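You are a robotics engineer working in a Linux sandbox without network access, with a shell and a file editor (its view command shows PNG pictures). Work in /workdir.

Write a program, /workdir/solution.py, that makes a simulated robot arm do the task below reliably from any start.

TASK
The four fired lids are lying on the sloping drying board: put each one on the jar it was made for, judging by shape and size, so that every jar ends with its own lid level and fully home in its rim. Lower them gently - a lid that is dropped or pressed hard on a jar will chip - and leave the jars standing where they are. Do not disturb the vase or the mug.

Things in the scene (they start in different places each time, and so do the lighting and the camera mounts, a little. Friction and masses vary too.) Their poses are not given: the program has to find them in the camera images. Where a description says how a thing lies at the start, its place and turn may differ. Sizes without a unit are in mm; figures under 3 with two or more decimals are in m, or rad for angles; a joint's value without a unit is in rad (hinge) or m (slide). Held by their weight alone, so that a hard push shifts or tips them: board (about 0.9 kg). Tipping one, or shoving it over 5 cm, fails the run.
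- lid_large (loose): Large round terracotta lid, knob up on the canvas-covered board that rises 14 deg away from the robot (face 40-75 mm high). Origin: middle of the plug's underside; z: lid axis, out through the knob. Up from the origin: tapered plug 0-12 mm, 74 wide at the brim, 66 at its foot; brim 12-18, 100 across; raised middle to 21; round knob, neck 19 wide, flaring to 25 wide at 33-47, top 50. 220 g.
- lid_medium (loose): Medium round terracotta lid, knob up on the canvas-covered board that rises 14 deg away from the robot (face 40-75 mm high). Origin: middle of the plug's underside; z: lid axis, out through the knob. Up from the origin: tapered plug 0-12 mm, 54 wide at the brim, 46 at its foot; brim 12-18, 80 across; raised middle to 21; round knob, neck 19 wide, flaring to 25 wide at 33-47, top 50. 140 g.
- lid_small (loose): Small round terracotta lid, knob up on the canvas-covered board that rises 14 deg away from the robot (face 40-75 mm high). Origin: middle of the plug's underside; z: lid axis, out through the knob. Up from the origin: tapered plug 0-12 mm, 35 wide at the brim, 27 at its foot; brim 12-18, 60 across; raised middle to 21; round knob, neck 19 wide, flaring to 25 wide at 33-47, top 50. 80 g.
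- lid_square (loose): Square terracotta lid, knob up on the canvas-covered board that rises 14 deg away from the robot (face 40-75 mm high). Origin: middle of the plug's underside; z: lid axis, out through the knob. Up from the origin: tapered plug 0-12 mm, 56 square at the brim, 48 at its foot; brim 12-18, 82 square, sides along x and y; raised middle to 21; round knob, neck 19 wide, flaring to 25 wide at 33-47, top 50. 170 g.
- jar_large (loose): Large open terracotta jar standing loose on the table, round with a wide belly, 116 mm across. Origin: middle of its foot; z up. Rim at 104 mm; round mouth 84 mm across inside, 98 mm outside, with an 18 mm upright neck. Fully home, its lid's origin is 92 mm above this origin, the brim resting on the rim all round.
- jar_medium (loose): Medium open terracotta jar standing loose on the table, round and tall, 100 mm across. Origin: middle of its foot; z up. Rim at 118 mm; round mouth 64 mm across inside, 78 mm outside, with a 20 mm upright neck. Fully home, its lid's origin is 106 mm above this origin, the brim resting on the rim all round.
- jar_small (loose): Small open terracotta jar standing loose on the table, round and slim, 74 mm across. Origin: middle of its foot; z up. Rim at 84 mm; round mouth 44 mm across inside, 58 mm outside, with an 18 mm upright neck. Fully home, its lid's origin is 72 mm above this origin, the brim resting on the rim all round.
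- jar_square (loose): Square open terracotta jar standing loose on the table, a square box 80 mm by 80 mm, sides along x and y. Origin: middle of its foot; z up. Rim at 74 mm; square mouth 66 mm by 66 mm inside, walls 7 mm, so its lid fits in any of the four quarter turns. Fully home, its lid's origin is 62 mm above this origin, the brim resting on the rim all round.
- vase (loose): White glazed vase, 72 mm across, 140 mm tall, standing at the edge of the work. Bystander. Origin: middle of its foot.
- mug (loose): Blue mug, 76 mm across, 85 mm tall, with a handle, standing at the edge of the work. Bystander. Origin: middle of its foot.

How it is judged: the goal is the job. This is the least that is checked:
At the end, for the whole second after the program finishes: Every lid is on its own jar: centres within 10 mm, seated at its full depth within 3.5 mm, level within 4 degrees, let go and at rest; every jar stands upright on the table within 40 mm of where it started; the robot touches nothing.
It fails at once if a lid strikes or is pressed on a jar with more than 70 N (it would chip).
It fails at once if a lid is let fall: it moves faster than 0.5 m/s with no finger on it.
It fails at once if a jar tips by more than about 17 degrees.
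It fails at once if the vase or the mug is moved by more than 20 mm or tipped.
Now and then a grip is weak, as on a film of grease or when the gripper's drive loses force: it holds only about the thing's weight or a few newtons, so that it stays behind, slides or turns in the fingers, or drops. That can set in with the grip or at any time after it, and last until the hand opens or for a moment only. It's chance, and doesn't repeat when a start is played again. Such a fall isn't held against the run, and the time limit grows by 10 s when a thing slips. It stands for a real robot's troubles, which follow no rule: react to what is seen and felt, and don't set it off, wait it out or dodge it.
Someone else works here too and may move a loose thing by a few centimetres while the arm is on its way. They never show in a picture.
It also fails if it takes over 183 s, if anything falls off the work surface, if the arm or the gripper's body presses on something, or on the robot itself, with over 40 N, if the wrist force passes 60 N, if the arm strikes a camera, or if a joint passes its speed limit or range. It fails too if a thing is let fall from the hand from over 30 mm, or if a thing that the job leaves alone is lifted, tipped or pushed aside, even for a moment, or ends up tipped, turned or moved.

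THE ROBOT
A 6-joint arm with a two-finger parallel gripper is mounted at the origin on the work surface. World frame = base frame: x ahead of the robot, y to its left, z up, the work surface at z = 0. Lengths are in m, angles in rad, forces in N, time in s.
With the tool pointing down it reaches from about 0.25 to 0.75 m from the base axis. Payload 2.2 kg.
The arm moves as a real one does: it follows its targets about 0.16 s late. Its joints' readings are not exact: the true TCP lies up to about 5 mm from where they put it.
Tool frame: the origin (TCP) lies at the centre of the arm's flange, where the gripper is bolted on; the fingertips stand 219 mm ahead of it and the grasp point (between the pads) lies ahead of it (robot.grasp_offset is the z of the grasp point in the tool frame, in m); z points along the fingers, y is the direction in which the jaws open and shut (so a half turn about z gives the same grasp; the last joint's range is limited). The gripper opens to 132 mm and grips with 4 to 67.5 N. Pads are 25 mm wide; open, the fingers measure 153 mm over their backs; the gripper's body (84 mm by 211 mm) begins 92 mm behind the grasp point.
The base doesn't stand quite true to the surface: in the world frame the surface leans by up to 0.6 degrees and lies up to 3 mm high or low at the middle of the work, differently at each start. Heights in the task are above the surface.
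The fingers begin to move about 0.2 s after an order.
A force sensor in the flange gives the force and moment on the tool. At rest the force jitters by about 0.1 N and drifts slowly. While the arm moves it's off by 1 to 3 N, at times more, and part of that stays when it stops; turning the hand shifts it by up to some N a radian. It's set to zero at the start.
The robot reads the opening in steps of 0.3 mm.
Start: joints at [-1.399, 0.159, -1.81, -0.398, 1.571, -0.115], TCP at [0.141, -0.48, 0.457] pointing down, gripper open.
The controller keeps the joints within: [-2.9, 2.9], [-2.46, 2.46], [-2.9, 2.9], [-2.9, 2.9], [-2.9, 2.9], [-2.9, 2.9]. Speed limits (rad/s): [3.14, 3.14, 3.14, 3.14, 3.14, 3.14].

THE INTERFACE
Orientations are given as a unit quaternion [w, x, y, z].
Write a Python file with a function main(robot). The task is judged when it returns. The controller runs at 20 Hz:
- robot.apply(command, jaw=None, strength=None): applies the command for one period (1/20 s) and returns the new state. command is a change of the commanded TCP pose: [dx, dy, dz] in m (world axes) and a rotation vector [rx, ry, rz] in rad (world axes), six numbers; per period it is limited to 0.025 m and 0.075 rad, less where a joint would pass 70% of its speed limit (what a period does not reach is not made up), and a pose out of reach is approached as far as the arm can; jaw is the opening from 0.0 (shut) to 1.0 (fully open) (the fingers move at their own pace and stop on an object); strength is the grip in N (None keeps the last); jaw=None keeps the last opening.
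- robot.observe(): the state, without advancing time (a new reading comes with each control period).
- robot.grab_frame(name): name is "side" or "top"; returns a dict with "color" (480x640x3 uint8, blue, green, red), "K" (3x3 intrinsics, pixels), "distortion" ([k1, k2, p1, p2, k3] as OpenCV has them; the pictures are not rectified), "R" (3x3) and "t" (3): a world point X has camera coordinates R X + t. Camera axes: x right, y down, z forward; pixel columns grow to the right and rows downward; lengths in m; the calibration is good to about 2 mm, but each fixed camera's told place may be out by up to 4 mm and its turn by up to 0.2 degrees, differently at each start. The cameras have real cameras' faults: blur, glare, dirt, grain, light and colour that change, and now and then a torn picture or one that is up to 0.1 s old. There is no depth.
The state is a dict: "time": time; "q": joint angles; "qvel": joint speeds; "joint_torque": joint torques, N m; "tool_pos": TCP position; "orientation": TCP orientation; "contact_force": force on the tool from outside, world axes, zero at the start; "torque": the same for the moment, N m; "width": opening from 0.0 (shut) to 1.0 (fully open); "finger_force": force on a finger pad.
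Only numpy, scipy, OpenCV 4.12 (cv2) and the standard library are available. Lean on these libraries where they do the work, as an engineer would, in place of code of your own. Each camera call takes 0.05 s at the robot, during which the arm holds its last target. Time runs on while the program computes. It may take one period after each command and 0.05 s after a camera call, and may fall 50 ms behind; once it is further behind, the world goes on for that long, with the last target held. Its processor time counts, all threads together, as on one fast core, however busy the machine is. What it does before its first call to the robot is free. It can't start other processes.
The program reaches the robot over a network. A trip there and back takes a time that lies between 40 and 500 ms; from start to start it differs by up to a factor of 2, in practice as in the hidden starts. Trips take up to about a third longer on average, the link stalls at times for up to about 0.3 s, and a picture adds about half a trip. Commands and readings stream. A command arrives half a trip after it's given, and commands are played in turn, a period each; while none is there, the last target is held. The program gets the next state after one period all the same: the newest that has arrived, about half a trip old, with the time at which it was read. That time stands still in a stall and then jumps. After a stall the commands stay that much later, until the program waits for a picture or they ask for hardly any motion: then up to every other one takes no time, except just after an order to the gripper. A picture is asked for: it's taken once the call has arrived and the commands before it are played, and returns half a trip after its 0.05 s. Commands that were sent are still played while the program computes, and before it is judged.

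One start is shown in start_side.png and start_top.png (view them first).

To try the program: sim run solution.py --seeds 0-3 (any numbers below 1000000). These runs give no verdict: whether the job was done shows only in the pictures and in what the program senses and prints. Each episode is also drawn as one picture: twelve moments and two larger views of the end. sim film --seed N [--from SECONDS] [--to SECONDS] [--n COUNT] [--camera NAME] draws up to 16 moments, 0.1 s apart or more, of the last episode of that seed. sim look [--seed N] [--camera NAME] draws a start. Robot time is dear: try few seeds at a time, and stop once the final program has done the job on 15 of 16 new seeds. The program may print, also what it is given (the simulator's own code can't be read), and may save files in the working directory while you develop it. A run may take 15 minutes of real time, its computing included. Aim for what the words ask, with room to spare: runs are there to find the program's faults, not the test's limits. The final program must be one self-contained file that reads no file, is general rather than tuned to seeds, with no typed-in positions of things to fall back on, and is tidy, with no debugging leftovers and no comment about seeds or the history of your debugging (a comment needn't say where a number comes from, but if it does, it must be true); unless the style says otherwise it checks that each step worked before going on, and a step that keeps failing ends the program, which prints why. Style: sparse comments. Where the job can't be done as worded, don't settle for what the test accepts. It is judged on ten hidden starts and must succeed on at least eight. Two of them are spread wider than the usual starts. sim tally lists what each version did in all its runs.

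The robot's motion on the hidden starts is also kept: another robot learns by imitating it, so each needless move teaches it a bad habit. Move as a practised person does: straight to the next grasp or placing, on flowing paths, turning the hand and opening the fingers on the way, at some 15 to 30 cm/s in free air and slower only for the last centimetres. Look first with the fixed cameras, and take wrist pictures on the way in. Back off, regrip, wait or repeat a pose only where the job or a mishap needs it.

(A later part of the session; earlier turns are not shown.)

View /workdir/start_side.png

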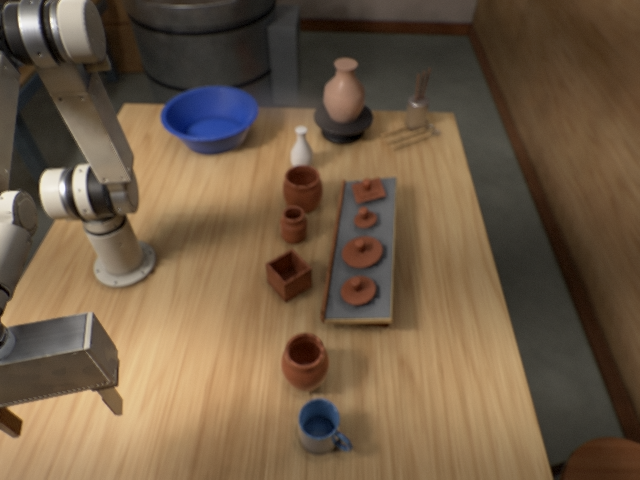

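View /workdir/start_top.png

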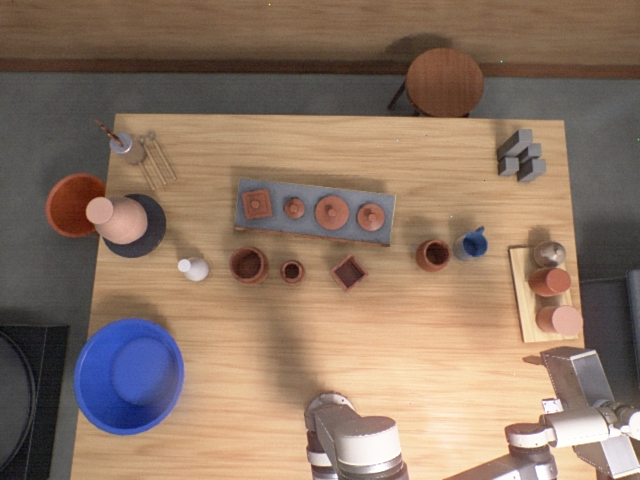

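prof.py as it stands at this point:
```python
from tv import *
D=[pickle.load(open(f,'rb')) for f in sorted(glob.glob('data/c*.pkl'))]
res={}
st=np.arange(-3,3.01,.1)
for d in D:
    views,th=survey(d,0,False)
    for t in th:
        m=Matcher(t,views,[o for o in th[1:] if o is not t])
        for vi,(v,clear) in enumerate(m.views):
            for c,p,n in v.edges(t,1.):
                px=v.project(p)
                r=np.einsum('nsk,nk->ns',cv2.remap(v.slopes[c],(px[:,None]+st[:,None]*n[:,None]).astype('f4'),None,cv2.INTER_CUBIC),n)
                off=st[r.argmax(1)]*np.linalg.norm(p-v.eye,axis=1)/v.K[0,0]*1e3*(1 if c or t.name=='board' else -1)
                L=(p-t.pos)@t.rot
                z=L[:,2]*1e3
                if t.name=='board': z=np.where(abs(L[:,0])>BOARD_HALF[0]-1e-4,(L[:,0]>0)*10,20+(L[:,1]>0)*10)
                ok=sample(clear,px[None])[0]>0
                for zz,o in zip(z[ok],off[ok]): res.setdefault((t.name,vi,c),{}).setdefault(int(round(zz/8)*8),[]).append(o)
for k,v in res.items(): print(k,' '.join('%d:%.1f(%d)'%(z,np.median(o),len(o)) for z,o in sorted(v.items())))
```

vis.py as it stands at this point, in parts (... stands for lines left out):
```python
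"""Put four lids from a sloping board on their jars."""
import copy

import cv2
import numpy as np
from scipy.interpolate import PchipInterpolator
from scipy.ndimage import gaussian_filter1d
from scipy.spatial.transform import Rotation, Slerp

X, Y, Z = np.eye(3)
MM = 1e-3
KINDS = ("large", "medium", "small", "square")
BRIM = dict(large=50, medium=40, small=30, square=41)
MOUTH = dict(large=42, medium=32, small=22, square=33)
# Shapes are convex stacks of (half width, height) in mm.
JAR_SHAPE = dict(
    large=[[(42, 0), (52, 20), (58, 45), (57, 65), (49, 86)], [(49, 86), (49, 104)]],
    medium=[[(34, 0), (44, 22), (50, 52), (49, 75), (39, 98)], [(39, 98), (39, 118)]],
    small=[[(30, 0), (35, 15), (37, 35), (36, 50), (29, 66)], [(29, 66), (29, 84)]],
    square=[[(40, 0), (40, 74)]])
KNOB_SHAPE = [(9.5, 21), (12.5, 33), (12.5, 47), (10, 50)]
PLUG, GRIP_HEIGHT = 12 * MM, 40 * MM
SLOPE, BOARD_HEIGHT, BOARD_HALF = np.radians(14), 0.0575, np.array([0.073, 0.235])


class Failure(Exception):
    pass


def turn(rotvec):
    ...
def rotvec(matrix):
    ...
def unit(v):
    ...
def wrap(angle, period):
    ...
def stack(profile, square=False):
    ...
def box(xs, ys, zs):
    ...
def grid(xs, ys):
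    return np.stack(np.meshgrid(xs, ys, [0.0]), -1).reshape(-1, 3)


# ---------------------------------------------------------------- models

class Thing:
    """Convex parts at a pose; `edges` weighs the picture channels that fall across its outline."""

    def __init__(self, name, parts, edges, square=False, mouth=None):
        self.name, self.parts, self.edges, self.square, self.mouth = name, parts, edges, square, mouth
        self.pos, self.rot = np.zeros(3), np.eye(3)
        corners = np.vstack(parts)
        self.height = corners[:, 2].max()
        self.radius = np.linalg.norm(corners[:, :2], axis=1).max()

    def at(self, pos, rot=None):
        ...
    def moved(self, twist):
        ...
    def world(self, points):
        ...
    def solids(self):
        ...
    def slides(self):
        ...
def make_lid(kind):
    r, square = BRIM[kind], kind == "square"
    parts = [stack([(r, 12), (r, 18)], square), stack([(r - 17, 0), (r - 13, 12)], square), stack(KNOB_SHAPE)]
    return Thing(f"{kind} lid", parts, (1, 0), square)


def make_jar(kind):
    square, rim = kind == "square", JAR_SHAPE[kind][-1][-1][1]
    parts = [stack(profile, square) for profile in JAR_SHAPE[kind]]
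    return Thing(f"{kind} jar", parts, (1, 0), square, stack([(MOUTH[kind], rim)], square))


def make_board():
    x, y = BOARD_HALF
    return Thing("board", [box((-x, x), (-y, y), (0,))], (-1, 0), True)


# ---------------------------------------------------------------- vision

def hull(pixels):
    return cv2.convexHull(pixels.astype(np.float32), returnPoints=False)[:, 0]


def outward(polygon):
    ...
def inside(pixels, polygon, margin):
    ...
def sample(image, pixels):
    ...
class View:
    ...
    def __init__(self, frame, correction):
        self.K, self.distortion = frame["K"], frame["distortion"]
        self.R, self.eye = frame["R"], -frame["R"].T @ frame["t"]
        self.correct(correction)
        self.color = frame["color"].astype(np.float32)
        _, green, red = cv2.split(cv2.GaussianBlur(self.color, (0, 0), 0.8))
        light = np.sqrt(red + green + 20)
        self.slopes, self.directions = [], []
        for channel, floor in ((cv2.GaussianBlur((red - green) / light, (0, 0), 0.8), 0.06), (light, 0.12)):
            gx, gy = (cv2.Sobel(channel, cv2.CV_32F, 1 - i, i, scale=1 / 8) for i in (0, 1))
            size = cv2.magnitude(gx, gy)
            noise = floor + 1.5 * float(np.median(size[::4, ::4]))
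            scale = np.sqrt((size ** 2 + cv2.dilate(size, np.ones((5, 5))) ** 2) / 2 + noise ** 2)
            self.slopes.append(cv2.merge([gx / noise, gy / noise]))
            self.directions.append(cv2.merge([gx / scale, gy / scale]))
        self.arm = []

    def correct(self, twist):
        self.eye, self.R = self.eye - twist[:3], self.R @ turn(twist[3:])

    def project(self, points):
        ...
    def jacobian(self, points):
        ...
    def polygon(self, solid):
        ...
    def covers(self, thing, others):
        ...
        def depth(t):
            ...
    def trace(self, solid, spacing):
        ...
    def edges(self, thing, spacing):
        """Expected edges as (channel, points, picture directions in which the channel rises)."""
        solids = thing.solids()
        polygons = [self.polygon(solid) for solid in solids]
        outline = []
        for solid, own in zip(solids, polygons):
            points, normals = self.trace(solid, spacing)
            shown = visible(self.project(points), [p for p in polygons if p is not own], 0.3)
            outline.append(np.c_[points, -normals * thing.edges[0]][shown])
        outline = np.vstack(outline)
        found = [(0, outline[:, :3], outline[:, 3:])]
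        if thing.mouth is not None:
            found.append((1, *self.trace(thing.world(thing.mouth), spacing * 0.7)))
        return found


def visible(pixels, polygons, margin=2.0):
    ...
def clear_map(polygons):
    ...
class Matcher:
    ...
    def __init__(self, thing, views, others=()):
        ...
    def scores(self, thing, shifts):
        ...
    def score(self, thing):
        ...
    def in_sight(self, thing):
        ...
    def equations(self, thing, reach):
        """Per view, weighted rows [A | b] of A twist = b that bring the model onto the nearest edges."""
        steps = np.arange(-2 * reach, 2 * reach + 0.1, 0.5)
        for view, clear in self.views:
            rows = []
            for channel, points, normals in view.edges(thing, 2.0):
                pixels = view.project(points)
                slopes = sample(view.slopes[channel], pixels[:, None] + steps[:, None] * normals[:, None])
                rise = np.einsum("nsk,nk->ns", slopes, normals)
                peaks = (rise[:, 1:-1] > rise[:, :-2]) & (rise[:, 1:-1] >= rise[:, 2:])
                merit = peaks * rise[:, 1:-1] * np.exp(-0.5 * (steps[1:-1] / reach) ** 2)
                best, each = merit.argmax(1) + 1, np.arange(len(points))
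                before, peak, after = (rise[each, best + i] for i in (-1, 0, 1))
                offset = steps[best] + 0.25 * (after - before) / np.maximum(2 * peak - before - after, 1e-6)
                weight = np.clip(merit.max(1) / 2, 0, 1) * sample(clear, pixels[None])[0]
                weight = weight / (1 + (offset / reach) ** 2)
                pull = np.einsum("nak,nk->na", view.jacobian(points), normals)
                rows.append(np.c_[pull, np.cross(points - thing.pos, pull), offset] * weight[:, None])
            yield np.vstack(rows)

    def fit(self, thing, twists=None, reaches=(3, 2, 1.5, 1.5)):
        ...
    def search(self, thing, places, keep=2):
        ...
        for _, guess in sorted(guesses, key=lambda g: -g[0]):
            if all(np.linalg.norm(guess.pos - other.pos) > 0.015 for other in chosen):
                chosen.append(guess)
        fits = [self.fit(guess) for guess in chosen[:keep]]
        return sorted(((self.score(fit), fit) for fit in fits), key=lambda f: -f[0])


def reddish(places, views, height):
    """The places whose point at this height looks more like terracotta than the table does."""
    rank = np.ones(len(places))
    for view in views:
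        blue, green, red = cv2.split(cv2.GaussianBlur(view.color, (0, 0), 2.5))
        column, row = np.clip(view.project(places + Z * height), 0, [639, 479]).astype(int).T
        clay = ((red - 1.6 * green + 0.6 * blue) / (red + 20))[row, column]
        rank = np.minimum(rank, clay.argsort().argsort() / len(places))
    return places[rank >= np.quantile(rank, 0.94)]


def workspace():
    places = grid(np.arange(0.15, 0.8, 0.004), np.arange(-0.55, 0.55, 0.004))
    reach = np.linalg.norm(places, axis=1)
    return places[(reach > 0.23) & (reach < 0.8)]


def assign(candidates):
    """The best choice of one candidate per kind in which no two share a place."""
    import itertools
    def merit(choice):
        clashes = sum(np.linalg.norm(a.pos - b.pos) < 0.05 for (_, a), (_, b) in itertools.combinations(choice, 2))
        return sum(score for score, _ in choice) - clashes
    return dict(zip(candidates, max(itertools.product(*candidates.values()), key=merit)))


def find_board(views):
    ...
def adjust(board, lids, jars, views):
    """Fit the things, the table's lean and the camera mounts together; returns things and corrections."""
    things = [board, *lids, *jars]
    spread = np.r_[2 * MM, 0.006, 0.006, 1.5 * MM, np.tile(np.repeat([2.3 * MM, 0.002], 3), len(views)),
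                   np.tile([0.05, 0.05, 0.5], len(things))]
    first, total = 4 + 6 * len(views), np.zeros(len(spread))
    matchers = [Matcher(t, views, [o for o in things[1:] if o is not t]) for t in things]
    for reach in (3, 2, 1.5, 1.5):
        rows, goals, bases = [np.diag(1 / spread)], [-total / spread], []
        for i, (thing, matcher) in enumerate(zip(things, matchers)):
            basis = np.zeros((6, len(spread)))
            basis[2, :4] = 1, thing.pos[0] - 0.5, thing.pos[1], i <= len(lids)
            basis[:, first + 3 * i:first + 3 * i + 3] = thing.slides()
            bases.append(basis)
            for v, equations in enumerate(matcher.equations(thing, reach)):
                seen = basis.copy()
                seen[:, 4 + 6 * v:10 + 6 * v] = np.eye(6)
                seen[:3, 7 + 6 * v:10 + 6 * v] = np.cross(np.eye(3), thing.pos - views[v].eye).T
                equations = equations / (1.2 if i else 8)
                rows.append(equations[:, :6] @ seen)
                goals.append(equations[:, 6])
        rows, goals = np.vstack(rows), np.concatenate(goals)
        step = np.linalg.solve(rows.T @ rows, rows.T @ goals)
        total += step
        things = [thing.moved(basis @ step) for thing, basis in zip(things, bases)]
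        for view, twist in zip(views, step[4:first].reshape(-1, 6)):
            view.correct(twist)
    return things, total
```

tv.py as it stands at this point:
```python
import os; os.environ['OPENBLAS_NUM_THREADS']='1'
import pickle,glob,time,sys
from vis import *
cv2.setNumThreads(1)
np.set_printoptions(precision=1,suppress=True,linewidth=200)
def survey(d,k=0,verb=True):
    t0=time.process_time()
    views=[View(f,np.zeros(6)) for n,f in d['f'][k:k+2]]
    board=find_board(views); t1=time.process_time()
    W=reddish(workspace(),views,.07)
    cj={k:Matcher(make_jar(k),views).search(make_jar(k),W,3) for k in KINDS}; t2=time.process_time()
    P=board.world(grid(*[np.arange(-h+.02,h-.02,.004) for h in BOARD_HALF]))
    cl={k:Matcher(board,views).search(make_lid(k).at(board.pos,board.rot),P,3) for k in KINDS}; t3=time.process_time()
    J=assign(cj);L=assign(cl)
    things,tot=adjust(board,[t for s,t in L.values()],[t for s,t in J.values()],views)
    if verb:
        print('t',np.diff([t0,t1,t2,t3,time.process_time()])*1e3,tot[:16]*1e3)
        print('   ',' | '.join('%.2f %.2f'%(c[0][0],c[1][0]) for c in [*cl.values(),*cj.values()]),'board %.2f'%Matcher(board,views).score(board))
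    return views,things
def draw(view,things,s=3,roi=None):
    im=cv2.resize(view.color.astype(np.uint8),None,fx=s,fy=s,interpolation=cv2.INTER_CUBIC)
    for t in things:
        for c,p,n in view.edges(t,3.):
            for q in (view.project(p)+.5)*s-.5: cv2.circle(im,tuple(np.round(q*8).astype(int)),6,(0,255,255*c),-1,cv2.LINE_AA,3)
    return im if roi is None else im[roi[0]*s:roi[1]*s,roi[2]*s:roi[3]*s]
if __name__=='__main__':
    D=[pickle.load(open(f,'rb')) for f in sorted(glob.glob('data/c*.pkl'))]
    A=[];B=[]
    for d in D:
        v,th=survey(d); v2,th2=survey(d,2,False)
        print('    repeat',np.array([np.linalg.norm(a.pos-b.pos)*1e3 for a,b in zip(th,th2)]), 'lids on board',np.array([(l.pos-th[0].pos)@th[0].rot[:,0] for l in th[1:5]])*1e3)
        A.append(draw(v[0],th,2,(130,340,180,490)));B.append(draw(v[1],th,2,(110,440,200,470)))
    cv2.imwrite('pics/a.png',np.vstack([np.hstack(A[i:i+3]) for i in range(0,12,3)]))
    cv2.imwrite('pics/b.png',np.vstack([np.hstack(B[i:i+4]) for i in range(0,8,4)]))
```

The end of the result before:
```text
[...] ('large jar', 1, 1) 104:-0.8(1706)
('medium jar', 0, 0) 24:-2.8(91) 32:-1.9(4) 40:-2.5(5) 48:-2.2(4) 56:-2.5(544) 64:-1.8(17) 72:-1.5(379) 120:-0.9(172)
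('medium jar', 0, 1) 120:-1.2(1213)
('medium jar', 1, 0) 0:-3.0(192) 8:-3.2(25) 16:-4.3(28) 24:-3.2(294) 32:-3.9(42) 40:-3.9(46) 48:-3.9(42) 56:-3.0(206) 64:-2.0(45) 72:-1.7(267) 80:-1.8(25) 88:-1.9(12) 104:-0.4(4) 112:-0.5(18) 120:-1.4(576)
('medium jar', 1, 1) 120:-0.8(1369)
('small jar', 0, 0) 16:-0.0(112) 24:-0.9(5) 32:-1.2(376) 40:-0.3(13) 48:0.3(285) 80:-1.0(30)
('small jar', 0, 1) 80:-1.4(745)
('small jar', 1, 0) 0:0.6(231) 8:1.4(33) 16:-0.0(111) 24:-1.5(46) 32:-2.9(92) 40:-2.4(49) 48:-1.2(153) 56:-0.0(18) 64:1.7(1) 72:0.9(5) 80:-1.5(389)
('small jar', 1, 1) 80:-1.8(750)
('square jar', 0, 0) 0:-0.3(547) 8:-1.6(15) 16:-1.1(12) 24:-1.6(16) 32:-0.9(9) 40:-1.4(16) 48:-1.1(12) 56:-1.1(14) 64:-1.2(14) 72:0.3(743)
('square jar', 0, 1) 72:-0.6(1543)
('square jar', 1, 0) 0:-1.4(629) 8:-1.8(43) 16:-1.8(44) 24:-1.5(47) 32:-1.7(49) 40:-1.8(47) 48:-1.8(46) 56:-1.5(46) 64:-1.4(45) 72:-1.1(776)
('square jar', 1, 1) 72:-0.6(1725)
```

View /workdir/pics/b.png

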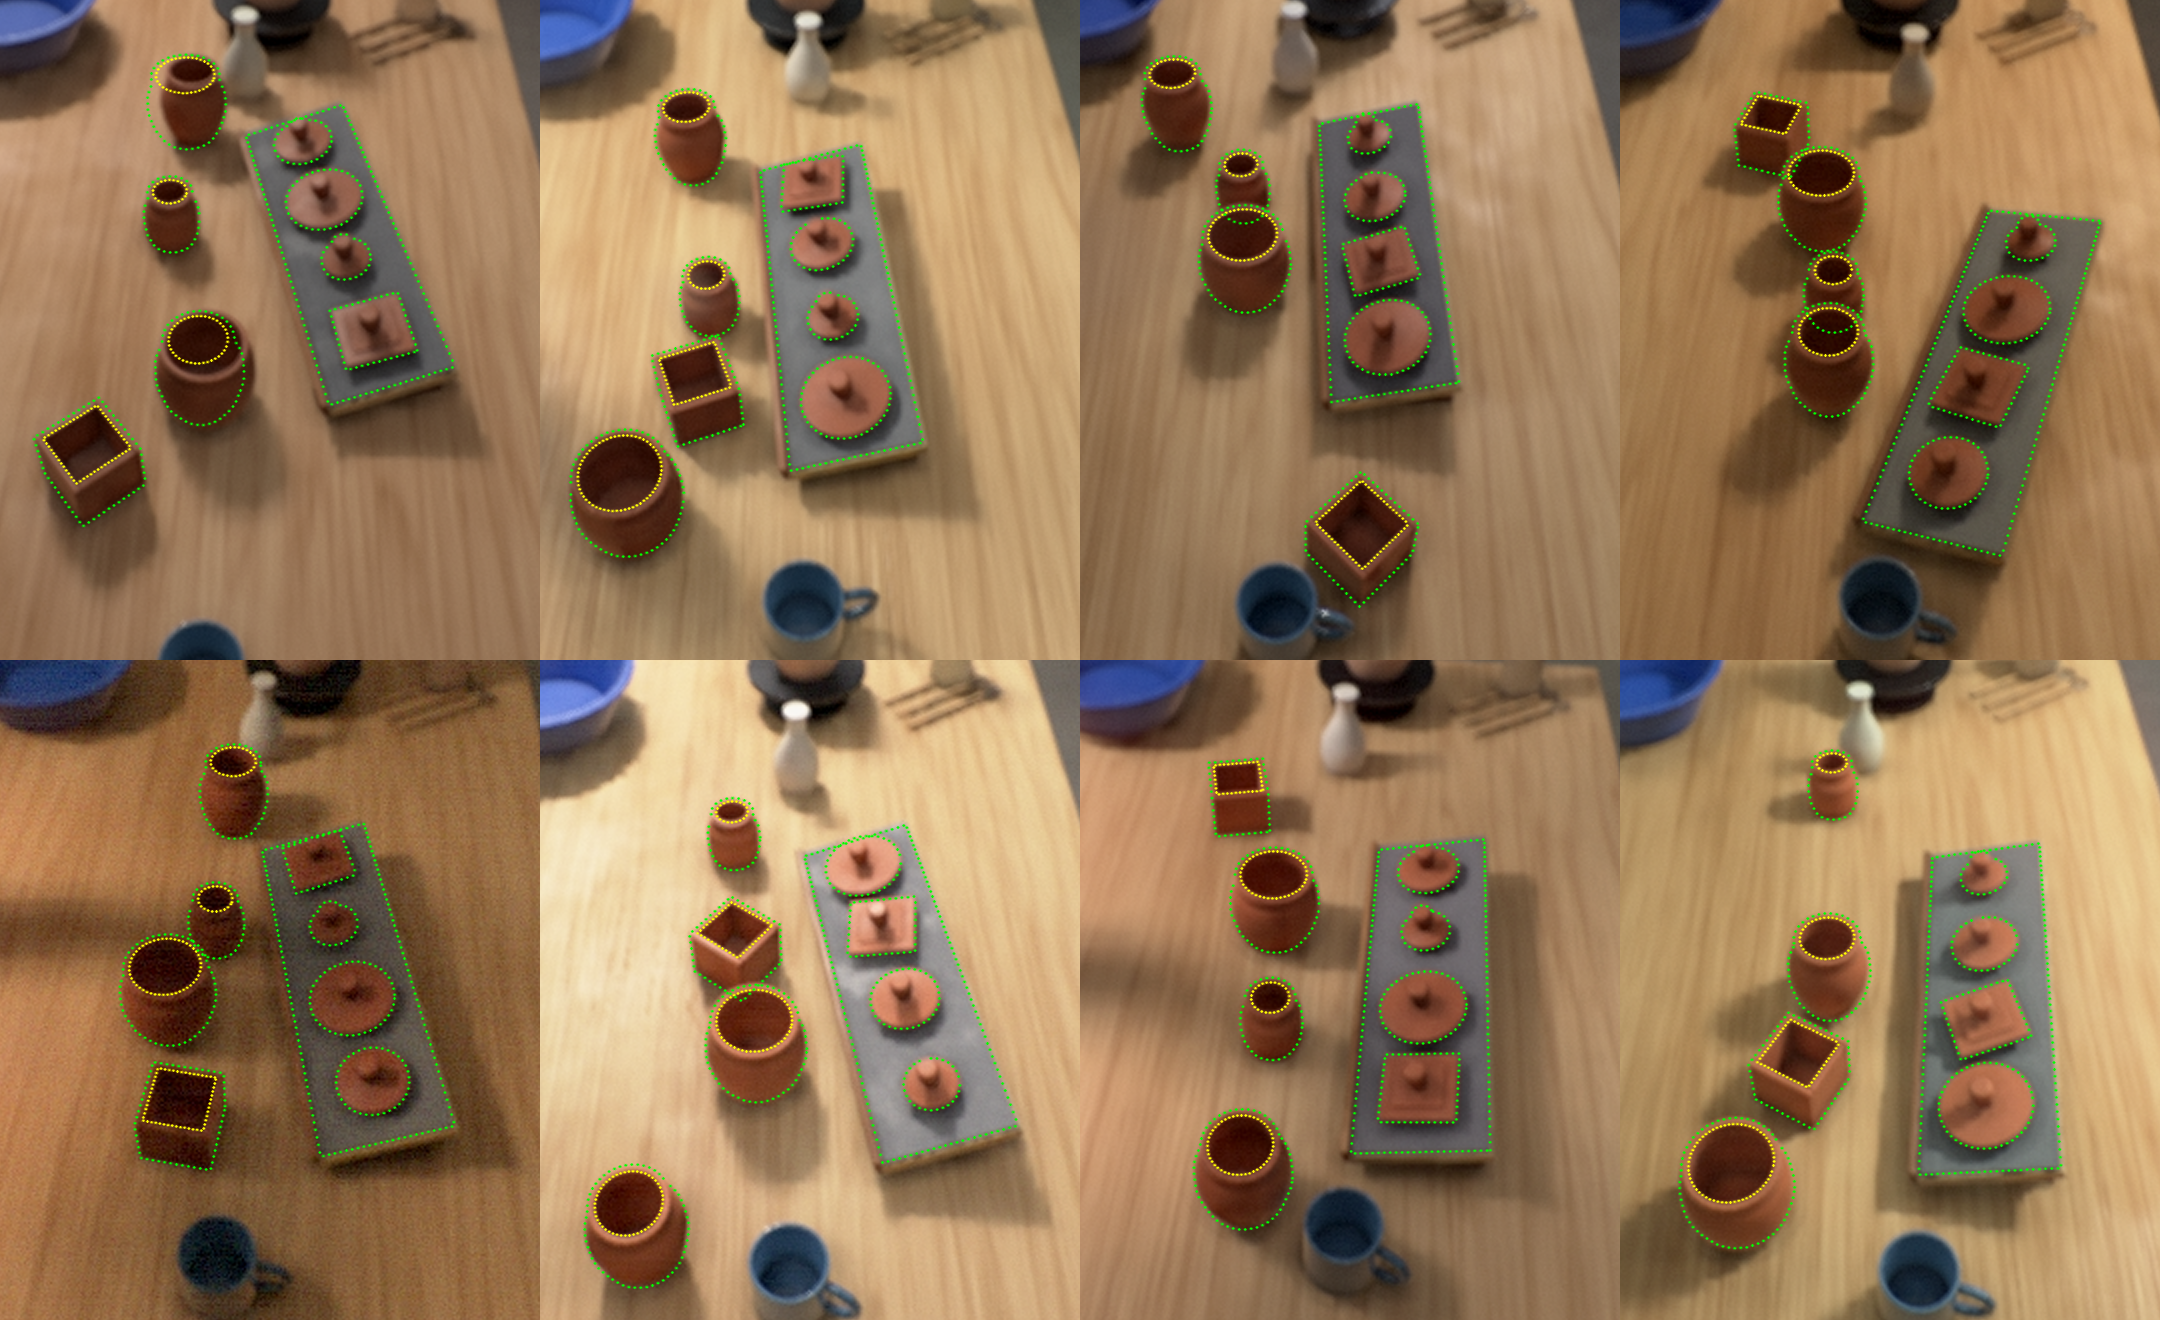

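```bash
cd /workdir; python3 - <<'E'
s=open('vis.py').read()
s=s.replace("[(42, 0), (52, 20), (58, 45), (57, 65), (49, 86)]","[(43, 0), (53, 20), (56.5, 48), (56, 65), (49, 86)]")
s=s.replace("[(34, 0), (44, 22), (50, 52), (49, 75), (39, 98)]","[(31, 0), (41, 22), (47.5, 54), (47.5, 75), (39, 98)]")
s=s.replace("[(30, 0), (35, 15), (37, 35), (36, 50), (29, 66)]","[(31, 0), (34.5, 15), (36, 50), (29, 66)]")
s=s.replace("0.073, 0.235","0.073, 0.237")
s=s.replace("""                rows.append(np.c_[pull, np.cross(points - thing.pos, pull), offset] * weight[:, None])
""","""                block = np.c_[pull, np.cross(points - thing.pos, pull), offset] * weight[:, None]
                # Blur swells or shrinks a whole outline, which says nothing about the pose.
                rows.append(block - 0.85 * np.outer(weight, weight @ block) / (weight @ weight + 1))
""")
a=s.index("def reddish"); b=s.index("def workspace")
s=s[:a]+'''def reddish(places, views, height):
    """The places that stand out most as terracotta, at this height."""
    rank = 0
    for view in views:
        blue, green, red = cv2.split(cv2.pyrDown(cv2.pyrDown(view.color)))
        clay = (red - 1.4 * green + 0.4 * blue) / (red + 20)
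        clay = cv2.blur(cv2.morphologyEx(clay, cv2.MORPH_TOPHAT, np.ones((19, 19))), (5, 5))
        column, row = np.clip(view.project(places + Z * height) / 4 + 0.5, 0, [159, 119]).astype(int).T
        rank = rank + clay[row, column].argsort().argsort()
    return places[rank >= np.quantile(rank, 0.88)]


'''+s[b:]
open('vis.py','w').write(s)
s=open('tv.py').read()
s=s.replace("W=reddish(workspace(),views,.07)","W=workspace(); W=W[(abs((W+Z*board.pos[2]-board.pos)@board.rot)[:,:2]>BOARD_HALF+.015).any(1)]; W=reddish(W,views,.07)")
s=s.replace("    if verb:\n","    if verb:\n        print([int((np.linalg.norm(W-t.pos,axis=1)<.016).sum()) for s,t in J.values()])\n")
open('tv.py','w').write(s)
E
python3 tv.py; python3 prof.py
```

```text
[50, 51, 50, 52]
t [108.6 468.8 255.1  76.7] [ 0.2  0.   6.2  0.   1.1  0.   0.3 -0.2 -1.3 -0.6 -1.1 -0.  -0.1  0.1  0.9  1.2]
    0.78 0.46 | 0.80 0.42 | 0.83 0.38 | 0.80 0.38 | 0.69 0.25 | 0.59 0.51 | 0.62 0.22 | 0.62 0.27 board 0.87
    repeat [0.2 0.2 0.2 0.2 0.2 0.1 0.  0.1 0.1] lids on board [ 0.  -0.2  0.   0. ]
[47, 49, 50, 47]
t [103.4 443.7 199.7  75.6] [-0.9 -1.7  2.2 -1.3 -0.7  1.6 -0.5  1.1  0.2  0.3  1.4 -1.5 -0.7 -2.1 -0.1 -1. ]
    0.72 0.46 | 0.69 0.42 | 0.68 0.36 | 0.61 0.36 | 0.66 0.38 | 0.70 0.34 | 0.60 0.35 | 0.55 0.35 board 0.83
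    repeat [0.1 0.  0.  0.1 0.1 0.  0.1 0.1 0. ] lids on board [ 0.4  0.2 -0.   0.2]
[52, 50, 51, 49]
t [ 94.1 381.3 192.4  69.9] [-0.1  1.   0.8  1.1 -0.3 -0.2 -0.3 -0.3 -0.2 -1.4 -0.3  0.2  0.1 -0.  -0.2  1.5]
    0.89 0.51 | 0.90 0.31 | 0.85 0.35 | 0.80 0.42 | 0.73 0.29 | 0.75 0.38 | 0.65 0.32 | 0.73 0.27 board 0.82
    repeat [0.  0.3 0.  0.1 0.1 0.3 0.3 0.2 0.2] lids on board [-0.5  0.2  0.6 -0.4]
[51, 52, 51, 51]
t [ 96.2 434.2 236.7  75.8] [-0.8  2.3 -4.5  2.  -0.7  0.3  0.2 -0.6  0.2 -0.  -0.4  0.1 -1.3 -0.8 -0.4  0. ]
    0.92 0.27 | 0.92 0.44 | 0.84 0.37 | 0.87 0.40 | 0.69 0.27 | 0.66 0.35 | 0.61 0.32 | 0.61 0.30 board 0.81
    repeat [0.3 0.2 0.1 0.2 0.1 0.1 0.2 0.2 0.1] lids on board [-0.1  0.5  0.2  0.1]
[48, 51, 49, 51]
t [ 93.1 439.9 230.7  72.7] [ 0.4 -1.3  3.1 -1.  -0.2 -0.5 -0.2 -0.3 -0.1 -1.8  0.7  0.6  0.7  0.4 -0.2  1.1]
    0.90 0.44 | 0.89 0.47 | 0.88 0.35 | 0.81 0.39 | 0.69 0.30 | 0.66 0.40 | 0.59 0.28 | 0.63 0.25 board 0.79
    repeat [0.5 0.6 0.7 0.5 0.3 0.3 0.4 0.3 0.4] lids on board [ 0.   0.3 -0.3 -0.2]
[51, 50, 51, 49]
t [ 94.7 376.8 210.6  70.5] [-0.4  1.   9.5  0.4 -0.5  0.6 -1.4  0.5  0.3 -1.6  0.3 -0.6  0.9  0.2 -0.5  1.6]
    0.87 0.43 | 0.93 0.39 | 0.92 0.40 | 0.80 0.42 | 0.74 0.25 | 0.70 0.28 | 0.79 0.30 | 0.69 0.27 board 0.81
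    repeat [0.1 0.1 0.1 0.1 0.1 0.1 0.1 0.1 0.1] lids on board [0.5 0.3 0.3 0.4]
[49, 49, 51, 51]
t [ 91.4 438.1 189.3  72.4] [ 0.6 -1.6  0.3  0.3 -0.8 -1.1  0.2 -1.1  0.1  1.   0.6  1.1  0.6  0.6 -0.  -1.7]
    0.88 0.24 | 0.86 0.40 | 0.85 0.33 | 0.80 0.42 | 0.68 0.31 | 0.70 0.44 | 0.69 0.34 | 0.57 0.27 board 0.80
    repeat [0.3 0.3 0.3 0.3 0.3 0.1 0.  0.2 0. ] lids on board [0.3 0.4 0.1 0.1]
[47, 51, 50, 51]
t [ 92.7 423.6 201.   73.8] [-0.4  3.8  4.8  0.2  0.  -0.5 -0.7 -0.5 -0.4 -0.5 -0.2  0.5  0.2  1.2  0.4  0.2]
    0.91 0.44 | 0.91 0.31 | 0.88 0.38 | 0.84 0.42 | 0.82 0.29 | 0.79 0.37 | 0.74 0.31 | 0.73 0.29 board 0.86
    repeat [0.1 0.  0.  0.  0.1 0.  0.  0.  0. ] lids on board [-0.3  0.1  0.4 -0.3]
[50, 52, 51, 49]
t [ 96.  418.8 203.3  74.5] [-0.2 -5.2  1.4 -1.3  1.8 -0.4  0.5 -0.2 -2.  -1.4 -1.   0.4 -0.7 -0.3  1.7  1.7]
    0.69 0.41 | 0.79 0.42 | 0.72 0.35 | 0.74 0.39 | 0.67 0.22 | 0.53 0.30 | 0.58 0.27 | 0.47 0.21 board 0.61
    repeat [0.3 0.1 0.3 0.2 0.4 0.3 0.4 0.3 0.3] lids on board [-0.4 -0.3 -0.6 -0. ]
[50, 50, 51, 50]
t [ 98.2 330.4 230.7  73.7] [-0.5 -0.6 -0.1 -1.2  0.3  0.2  0.2  0.6 -0.9 -0.9  0.4 -0.3 -0.9 -1.   0.4  0.6]
    0.89 0.25 | 0.89 0.48 | 0.85 0.38 | 0.83 0.43 | 0.72 0.23 | 0.79 0.43 | 0.76 0.30 | 0.66 0.29 board 0.85
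    repeat [0.1 0.1 0.2 0.2 0.1 0.1 0.1 0.1 0.1] lids on board [0.3 0.4 0.1 0.2]
[51, 50, 52, 50]
t [ 90.3 415.1 228.5  71.4] [ 0.5 -6.5  6.  -0.3  0.1 -1.5 -0.3 -1.3 -0.4 -1.3  0.1  1.5  1.   1.9  1.   0.7]
    0.75 0.26 | 0.77 0.45 | 0.76 0.32 | 0.69 0.41 | 0.56 0.27 | 0.72 0.37 | 0.53 0.25 | 0.53 0.23 board 0.84
    repeat [0.2 0.1 0.1 0.  0.1 0.1 0.1 0.1 0.1] lids on board [ 0.2  0.2 -0.3  0.3]
[51, 50, 50, 50]
t [ 97.3 355.9 232.3  73.7] [-0.   0.3  1.4 -0.1 -1.3 -0.3 -0.6 -0.2  0.9 -0.5  1.3  0.3  0.5  0.  -1.2 -0.3]
    0.88 0.43 | 0.88 0.51 | 0.84 0.44 | 0.81 0.40 | 0.69 0.31 | 0.68 0.37 | 0.63 0.26 | 0.63 0.29 board 0.84
    repeat [1.1 1.3 1.1 0.9 1.4 0.8 1.5 0.5 0.6] lids on board [ 0.3  0.3 -0.1 -0. ]
('board', 0, 0) 0:-0.6(1867) 8:0.0(1885) 16:-0.9(580) 32:-1.3(579)
('board', 1, 0) 0:0.5(1833) 8:-0.3(1872) 16:-0.4(810) 32:-0.8(627)
('large lid', 0, 0) 8:0.9(227) 16:0.9(1038)
('large lid', 1, 0) 8:0.3(341) 16:0.2(1075)
('medium lid', 0, 0) 8:0.6(181) 16:0.9(834)
('medium lid', 1, 0) 8:0.2(327) 16:-0.0(796) 48:-0.5(21)
('small lid', 0, 0) 8:-0.0(141) 16:-0.0(619)
('small lid', 1, 0) 8:-0.2(212) 16:-0.4(501) 40:-0.7(7) 48:-0.2(143)
('square lid', 0, 0) 8:0.9(266) 16:1.2(1058)
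('square lid', 1, 0) 8:0.2(282) 16:0.5(1190) 48:-0.5(12)
('large jar', 0, 0) 16:-1.2(163) 24:-0.6(27) 32:-0.6(9) 40:0.2(4) 48:-0.9(472) 56:-0.5(12) 64:-0.3(456) 104:-0.0(233)
('large jar', 0, 1) 104:-1.1(1587)
('large jar', 1, 0) 0:-0.0(224) 8:0.8(28) 16:-0.5(346) 24:-0.9(75) 32:-1.5(44) 40:-1.3(47) 48:-1.5(150) 56:-1.6(51) 64:-1.2(214) 72:-0.0(23) 80:0.3(1) 96:0.3(11) 104:-1.8(732)
('large jar', 1, 1) 104:-1.1(1768)
('medium jar', 0, 0) 24:-0.5(102) 32:0.2(6) 40:0.3(5) 48:-0.0(5) 56:-0.6(436) 64:0.1(16) 72:-0.0(349) 120:-0.6(276)
('medium jar', 0, 1) 120:-1.4(1220)
('medium jar', 1, 0) 0:-1.8(175) 8:-1.8(30) 16:-2.4(29) 24:-1.2(263) 32:-1.2(45) 40:-2.0(43) 48:-1.8(45) 56:-1.2(177) 64:-0.7(45) 72:-0.6(251) 80:-1.5(28) 88:-1.2(18) 104:-0.6(6) 112:-0.8(25) 120:-1.7(578)
('medium jar', 1, 1) 120:-1.3(1344)
('small jar', 0, 0) 0:0.6(15) 8:-0.0(1) 16:-0.3(277) 24:-0.2(10) 32:0.3(9) 40:-0.0(12) 48:-0.0(506) 80:-1.8(45)
('small jar', 0, 1) 80:-1.5(815)
('small jar', 1, 0) 0:-0.3(259) 8:0.5(35) 16:-0.3(94) 24:-1.2(46) 32:-1.7(49) 40:-1.8(48) 48:-1.4(187) 56:-0.1(22) 72:0.8(9) 80:-1.7(422)
('small jar', 1, 1) 80:-2.0(811)
('square jar', 0, 0) 0:-0.6(553) 8:-1.7(8) 16:-1.6(14) 24:-1.1(14) 32:-1.3(14) 40:-1.8(11) 48:-1.7(14) 56:-1.2(15) 64:-1.2(13) 72:0.3(746)
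('square jar', 0, 1) 72:-0.6(1550)
('square jar', 1, 0) 0:-1.9(668) 8:-2.3(45) 16:-2.0(44) 24:-2.0(50) 32:-1.9(46) 40:-2.0(49) 48:-2.0(43) 56:-1.6(46) 64:-1.3(49) 72:-1.3(783)
('square jar', 1, 1) 72:-0.8(1791)
```

```bash
cd /workdir; python3 - <<'E'
s=open('vis.py').read()
s=s.replace("import copy\n","import copy\nimport itertools\n").replace("    import itertools\n","").replace("from scipy.interpolate import PchipInterpolator\n","").replace("Rotation, Slerp","Rotation")
s=s.replace('''"""Convex parts at a pose; `edges` weighs the picture channels that fall across its outline."""''','''"""Convex parts at a pose; `redness` is +1 if it is redder than the table, else -1."""''')
s=s.replace("name, parts, edges, square","name, parts, redness, square").replace("self.parts, self.edges,","self.parts, self.redness,").replace("thing.edges[0]","thing.redness").replace("(1, 0), square","1, square").replace("(-1, 0), True","-1, True")
s=s.replace('''# ---------------------------------------------------------------- vision''','''def make_bystanders():
    vase = [stack([(24, 0), (36, 35), (31, 65), (13, 105)]), stack([(13, 105), (17, 140)])]
    return Thing("vase", vase, -1), Thing("mug", [stack([(38, 0), (38, 85)])], -1)


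# ---------------------------------------------------------------- vision''')
a=s.index("def reddish"); b=s.index("def workspace")
s=s[:a]+'''def promising(places, views, redness):
    """The places that stand out most from their surroundings as redder (+1) or less red (-1)."""
    rank = 0
    for view in views:
        blue, green, red = cv2.split(cv2.pyrDown(cv2.pyrDown(view.color)))
        tint = (red - 1.4 * green + 0.4 * blue if redness > 0 else blue - red) / (red + 20)
        tint = cv2.blur(cv2.morphologyEx(tint, cv2.MORPH_TOPHAT, np.ones((19, 19))), (5, 5))
        column, row = np.clip(view.project(places + Z * 0.06) / 4 + 0.5, 0, [159, 119]).astype(int).T
        rank = rank + tint[row, column].argsort().argsort()
    return places[rank >= np.quantile(rank, 0.9)]


'''+s[b:]
s=s.replace("    return things, total\n","""            view.correction = view.correction + twist
    return things, total[:3]
""").replace("        self.correct(correction)\n","        self.correction = np.zeros(6)\n        self.correct(correction)\n").replace("            view.correction = view.correction + twist\n","").replace("""self.R @ turn(twist[3:])
""","""self.R @ turn(twist[3:])
        self.correction = self.correction + twist
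""").replace("returns things and corrections","returns the things and the lean")
open('vis.py','w').write(s)
E
cat > mot.py <<'E'


class Scene:
    """Where everything is, in the frame on which the two cameras agree."""

    def __init__(self, robot):
        self.robot = robot
        self.corrections = dict(top=np.zeros(6), side=np.zeros(6))
        self.lids, self.jars, self.bystanders = {}, {}, {}
        for _ in range(4):
            missing = self.survey()
            if not missing:
                return
        raise Failure("cannot find the " + ", ".join(missing))

    def view(self, name):
        return View(self.robot.grab_frame(name), self.corrections[name])

    def things(self, but=None):
        every = [*self.lids.values(), *self.jars.values(), *self.bystanders.values()]
        return [thing for thing in every if but is None or thing.name != but.name]

    def over_board(self, points, margin=0.0):
        offsets = (points - self.board.pos)[..., :2] @ self.board.rot[:2, :2]
        return (abs(offsets) < BOARD_HALF + margin).all(-1)

    def survey(self):
        views = [self.view(name) for name in self.corrections]
        self.board = board = find_board(views)
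        floor = workspace()
        floor = floor[~self.over_board(floor, 0.01)]
        canvas = board.world(grid(*[np.arange(0.02 - half, half - 0.02, 0.004) for half in BOARD_HALF]))
        matcher, spots = Matcher(board, views), promising(floor, views, 1)
        lids = assign({k: matcher.search(make_lid(k).at(board.pos, board.rot), canvas) for k in KINDS})
        jars = assign({k: matcher.search(make_jar(k), spots) for k in KINDS})
        things, self.lean = adjust(board, [lids[k][1] for k in KINDS], [jars[k][1] for k in KINDS], views)
        self.board, self.lids, self.jars = things[0], dict(zip(KINDS, things[1:5])), dict(zip(KINDS, things[5:]))
        missing = [t.name for t in things if Matcher(t, views, self.things(t)).score(t) < FOUND]
        if not missing:
            self.corrections = {name: view.correction for name, view in zip(self.corrections, views)}
            spots = promising(floor, views, -1)
            self.bystanders = {t.name: matcher.search(t, spots)[0][1] for t in make_bystanders()}
        return missing

    def track(self, thing, views):
        """The thing as it is now, if it has stayed or been slid a few centimetres; else None."""
        matcher = Matcher(thing, views, self.things(thing))
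        if matcher.in_sight(thing) < 0.2:
            return thing
        stayed = matcher.fit(thing)
        score = matcher.score(stayed)
        if score < 0.55:
            near = np.arange(-0.064, 0.065, 0.004)
            best, moved = matcher.search(thing, thing.world(grid(near, near)))[0]
            if best > max(FOUND, score + 0.1):
                return moved
        if score < 0.25:
            return None
        return stayed if score > matcher.score(thing) + 0.08 else thing

    def update(self, views, skip=()):
        """Follow all things; returns the names of those that are not where they should be."""
        lost = []
        for group in (self.jars, self.lids, self.bystanders):
            for key, thing in group.items():
                if thing.name not in skip:
                    now = self.track(thing, views)
                    group[key] = now or thing
                    lost += [thing.name] * (now is None)
        return lost

    def clearance(self, start, end, radius, but=None):
        """The top of the tallest thing within the radius of the straight way."""
        way = np.linspace(start, end, 40)
        tops = [self.board.pos[2] + 0.02] * int(self.over_board(way, radius).any())
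        for thing in self.things(but):
            if np.linalg.norm((way - thing.pos)[:, :2], axis=1).min() < radius + thing.radius:
                tops.append(thing.pos[2] + thing.height)
        return max(tops, default=0.0)


# ---------------------------------------------------------------- motion

PERIOD, OPENING, DOWN = 0.05, 0.132, np.array([[0.0, -1, 0], [-1, 0, 0], [0, 0, -1]])
FOUND = 0.38
GAP, GRIP = 0.056, 20.0


def hand_rotation(yaw, axis=Z):
    """Fingers pointing against the axis, jaws opening along the yaw."""
    swing = np.cross(Z, axis)
    return turn(unit(swing) * np.arctan2(np.linalg.norm(swing), axis[2])) @ turn(Z * yaw) @ DOWN


class Arm:
    """Streams poses of the grasp point. `bias` takes the arm's own readings into the scene's frame."""

    def __init__(self, robot):
        self.robot, self.state, self.bias = robot, robot.observe(), np.zeros(3)
        self.pos, self.rot = self.sensed()

    def sensed(self):
        rot = Rotation.from_quat(self.state["orientation"], scalar_first=True).as_matrix()
        return self.state["tool_pos"] + rot[:, 2] * self.robot.grasp_offset + self.bias, rot

    def gap(self):
        return self.state["width"] * OPENING

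    def shift_bias(self, shift):
        self.bias, self.pos = self.bias + shift, self.pos + shift

    def step(self, pos=None, rot=None, gap=None):
        pos, rot = self.pos if pos is None else pos, self.rot if rot is None else rot
        travel = pos - self.pos - (rot[:, 2] - self.rot[:, 2]) * self.robot.grasp_offset
        grip = {} if gap is None else dict(jaw=gap / OPENING, strength=GRIP)
        self.state = self.robot.apply(np.r_[travel, rotvec(rot @ self.rot.T)], **grip)
        self.pos, self.rot = pos, rot

    def plan(self, corners, rot, speed=0.28, accel=0.6, turn_after=0.0):
        """Timed poses along the corners, rounded off; the hand turns on the way."""
        corners = np.array([self.pos, *corners])
        along = np.r_[0, np.linalg.norm(np.diff(corners, axis=0), axis=1).cumsum()]
        along += np.linspace(0, 2 * MM, len(along))
        marks = np.linspace(0, along[-1], int(along[-1] / MM) + 20)
        points = np.stack([np.interp(marks, along, c) for c in corners.T], -1)
        points = np.pad(points, ((80, 80), (0, 0)), "reflect", reflect_type="odd")
        points = gaussian_filter1d(points, 12, axis=0)[80:-80]
        swing = rotvec(rot @ self.rot.T)
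        share = np.interp(marks, [min(turn_after, along[-1] / 2), along[-1]], [0, 1])
        share = share ** 2 * (3 - 2 * share)
        steps = np.maximum(np.linalg.norm(np.diff(points, axis=0), axis=1),
                           np.diff(share) * np.linalg.norm(swing) * speed / 0.9) + 1e-9
        bend = np.linalg.norm(np.diff(unit(np.diff(points, axis=0)), axis=0), axis=1) / steps[1:]
        limit = np.r_[0, np.minimum(speed ** 2, 2 * accel / (bend + 1e-6)), 0]
        gain = 2 * accel * np.r_[0, steps.cumsum()]
        pace = np.sqrt(np.minimum(np.minimum.accumulate(limit - gain) + gain,
                                  np.minimum.accumulate((limit + gain)[::-1])[::-1] - gain).clip(0))
        times = np.r_[0, (2 * steps / (pace[1:] + pace[:-1])).cumsum()]
        ticks = np.linspace(0, times[-1], int(np.ceil(times[-1] / PERIOD)) + 1)[1:]
        timed = np.stack([np.interp(ticks, times, c) for c in np.c_[points, share].T], -1)
        return [(row[:3], turn(swing * row[3]) @ self.rot) for row in timed]

    def follow(self, poses, gap=None, watch=None):
        for i, pose in enumerate(poses):
            self.step(*pose, gap=None if i else gap)
            if watch:
                watch()

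    def solids(self):
        """Rough convex pieces of the robot, for what it hides."""
        pos, rot = self.sensed()
        half = self.gap() / 2
        parts = [box((-0.047, 0.047), (-0.11, 0.11), (-0.2, -0.087)), box((-0.06, 0.06), (-0.06, 0.06), (-0.4, -0.2))]
        parts += [box((-0.015, 0.015), (s * (half - MM), s * (half + 0.014)), (-0.09, 0.014)) for s in (-1, 1)]
        parts = [part @ rot.T + pos for part in parts]
        wrist = pos - rot[:, 2] * 0.36 + box((-0.1, 0.1), (-0.12, 0.12), (-0.06, 0.1))
        return parts + [np.vstack([wrist, box((-0.1, 0.1), (-0.1, 0.1), (0.3, 0.7))])]


# ---------------------------------------------------------------- the job

class Mishap(Exception):
    pass


class Job:
    def __init__(self, robot):
        self.robot, self.scene, self.arm = robot, Scene(robot), Arm(robot)

    def look(self, *names):
        views = [self.scene.view(name) for name in names]
        self.arm.state = self.robot.observe()
        for view in views:
            view.arm = [view.polygon(solid) for solid in self.arm.solids()]
        return views

    def order(self):
        lids, jars = self.scene.lids, self.scene.jars
        def travel(order):
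            starts = [self.arm.pos] + [jars[k].pos for k in order]
            return sum(np.linalg.norm((lids[k].pos - start)[:2]) for k, start in zip(order, starts))
        return min((o for o in itertools.permutations(KINDS) if o[-1] == "medium"), key=travel)

    def run(self):
        arm, scene = self.arm, self.scene
        for kind in self.order():
            lid, jar = scene.lids[kind], scene.jars[kind]
            yaw = np.arctan2(scene.board.rot[1, 0], scene.board.rot[0, 0])
            twist = 0
            if lid.square:
                level = hand_rotation(0) @ hand_rotation(0, lid.rot[:, 2]).T @ lid.rot
                twist = wrap(rotvec(jar.rot @ level.T)[2], np.pi / 2)
                yaw = (yaw - twist) / 2
            axis = lid.rot[:, 2]
            rot = hand_rotation(yaw, axis)
            above = lid.world(Z * (GRIP_HEIGHT + 0.04))
            high = max(scene.clearance(arm.pos, above, 0.05) + 0.035, above[2] + 0.015)
            way = [np.r_[arm.pos[:2], max(high, arm.pos[2])], above + axis * (high - above[2]), above]
            print(kind, 'go', arm.state['time'])
            arm.follow(arm.plan(way, rot, turn_after=0.03), GAP)
            views = self.look("side")
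            lid = scene.track(lid, views)
            arm.follow(arm.plan([lid.world(Z * GRIP_HEIGHT)], rot, 0.1, 0.35))
            print('close', arm.state['time'])
            arm.step(gap=0)
            for _ in range(60):
                arm.step()
                if arm.state["finger_force"] > 8 and arm.gap() < 0.028:
                    break
            views = self.look("side")
            fit = Matcher(lid, views, scene.things(lid)).fit(lid, np.r_[rot[:, 1], 0, 0, 0][:, None], (4, 3, 2, 1.5))
            print('slid', (fit.pos - lid.pos) * 1e3, arm.gap(), (arm.sensed()[0] - arm.pos) * 1e3)
            arm.shift_bias(fit.pos - lid.pos)
            above = jar.pos + Z * (jar.height + GRIP_HEIGHT + 0.025)
            high = max(scene.clearance(arm.pos, above, lid.radius + 0.015, lid) + 0.02 + GRIP_HEIGHT, above[2] + 0.005)
            way = [arm.pos + axis * (high - arm.pos[2]), np.r_[above[:2], high], above]
            rot = hand_rotation(yaw + twist)
            arm.follow(arm.plan(way, rot, turn_after=0.02))
            views = self.look("side")
            home = jar.pos + Z * (jar.height - PLUG + GRIP_HEIGHT)
            print('down', arm.state['time'], home)
            arm.follow(arm.plan([home + Z * 0.016], rot, 0.06, 0.3))
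            base = arm.state["contact_force"]
            while arm.pos[2] > home[2] - 0.004 and (arm.state["contact_force"] - base)[2] < 6:
                arm.step(arm.pos - Z * 0.0008)
            for _ in range(10):
                arm.step()
            print('end', (arm.sensed()[0] - home) * 1e3, arm.state["contact_force"] - base)
            arm.step(gap=GAP)
            for _ in range(8):
                arm.step()
            scene.lids[kind] = lid.at(home - Z * GRIP_HEIGHT, jar.rot)
        arm.follow(arm.plan([arm.pos + Z * 0.06], rot))
        self.look("side", "top")


def main(robot):
    cv2.setNumThreads(1)
    try:
        Job(robot).run()
    except Failure as failure:
        print("Stopped:", failure)
E
cat > wrap.py <<'E'


_main=main
def main(robot):
    import pickle,os,traceback
    np.set_printoptions(precision=3,suppress=True)
    log={'s':[],'f':[]}; J=[]
    oi=Job.__init__
    def ni(self,r): J.append(self); oi(self,r)
    Job.__init__=ni
    def snap():
        j=J[0]
        if not hasattr(j,'arm') or not hasattr(j,'scene'): return None
        return dict(th={t.name:(t.pos,t.rot) for t in j.scene.things()+[j.scene.board]},cor=dict(j.scene.corrections),pos=j.arm.pos,rot=j.arm.rot,bias=j.arm.bias)
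    class W:
        grasp_offset=robot.grasp_offset
        def observe(s): return robot.observe()
        def apply(s,c,jaw=None,strength=None):
            st=robot.apply(c,jaw=jaw,strength=strength); a=J[0].arm; log['s'].append((dict(st),np.array(c),jaw,a.pos-a.bias,a.rot)); return st
        def grab_frame(s,n):
            f=robot.grab_frame(n); log['f'].append((n,f,dict(robot.observe()),snap())); return f
    try: _main(W())
    except Exception: print(traceback.format_exc())
    finally:
        Job.__init__=oi
        log['end']=snap()
        k=len(os.listdir('/workdir/logs')); print('log',k)
        pickle.dump(log,open('/workdir/logs/%d.pkl'%k,'wb'))
E
mkdir -p logs; cat vis.py mot.py wrap.py > dev.py; time sim run dev.py --seeds 1
```

```text
seed 1: ran (43.75 s, 0.87 s of it while the program computed)
  peaks (forces smoothed over 0.04 s; joint_speed as a share of its limit): {'wrist_N': 13.76, 'joint_speed': 0.31}
  printed:
    large go 1.7833
    close 5.4917
    slid [-3.347 -0.307 -0.838] 0.024030462375339984 [ 0.24  -0.689  1.345]
    down 9.0833 [ 0.356 -0.27   0.131]
    end [ 1.069 -1.453 -1.568] [-3.299  2.583 11.537]
    small go 11.9083
    close 15.2417
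    slid [-0.134 -0.012 -0.034] 0.02428077969174977 [ 0.124 -0.489  1.163]
    down 18.3 [0.424 0.003 0.111]
    end [ 0.812 -0.649 -2.547] [-4.115  0.247 10.557]
    square go 21.1833
    close 24.0333
    slid [-0.947  0.155 -0.231] 0.024030462375339984 [-0.199  0.412  1.199]
    down 28.1833 [ 0.419 -0.132  0.101]
    end [-0.087 -0.499 -3.653] [-0.373  0.2   -0.787]
    medium go 31.0417
    close 34.05
    slid [0.278 0.025 0.07 ] 0.02428077969174977 [ 0.105 -0.454  1.15 ]
    down 37.7417 [0.382 0.275 0.146]
    end [ 1.199  0.212 -1.832] [-5.179 -1.423 12.162]
    log 0
seed 1 drawn, picture: /workdir/pics/film_13_1.png
1 run

real	1m32.451s
user	0m0.021s
sys	0m0.009s
```

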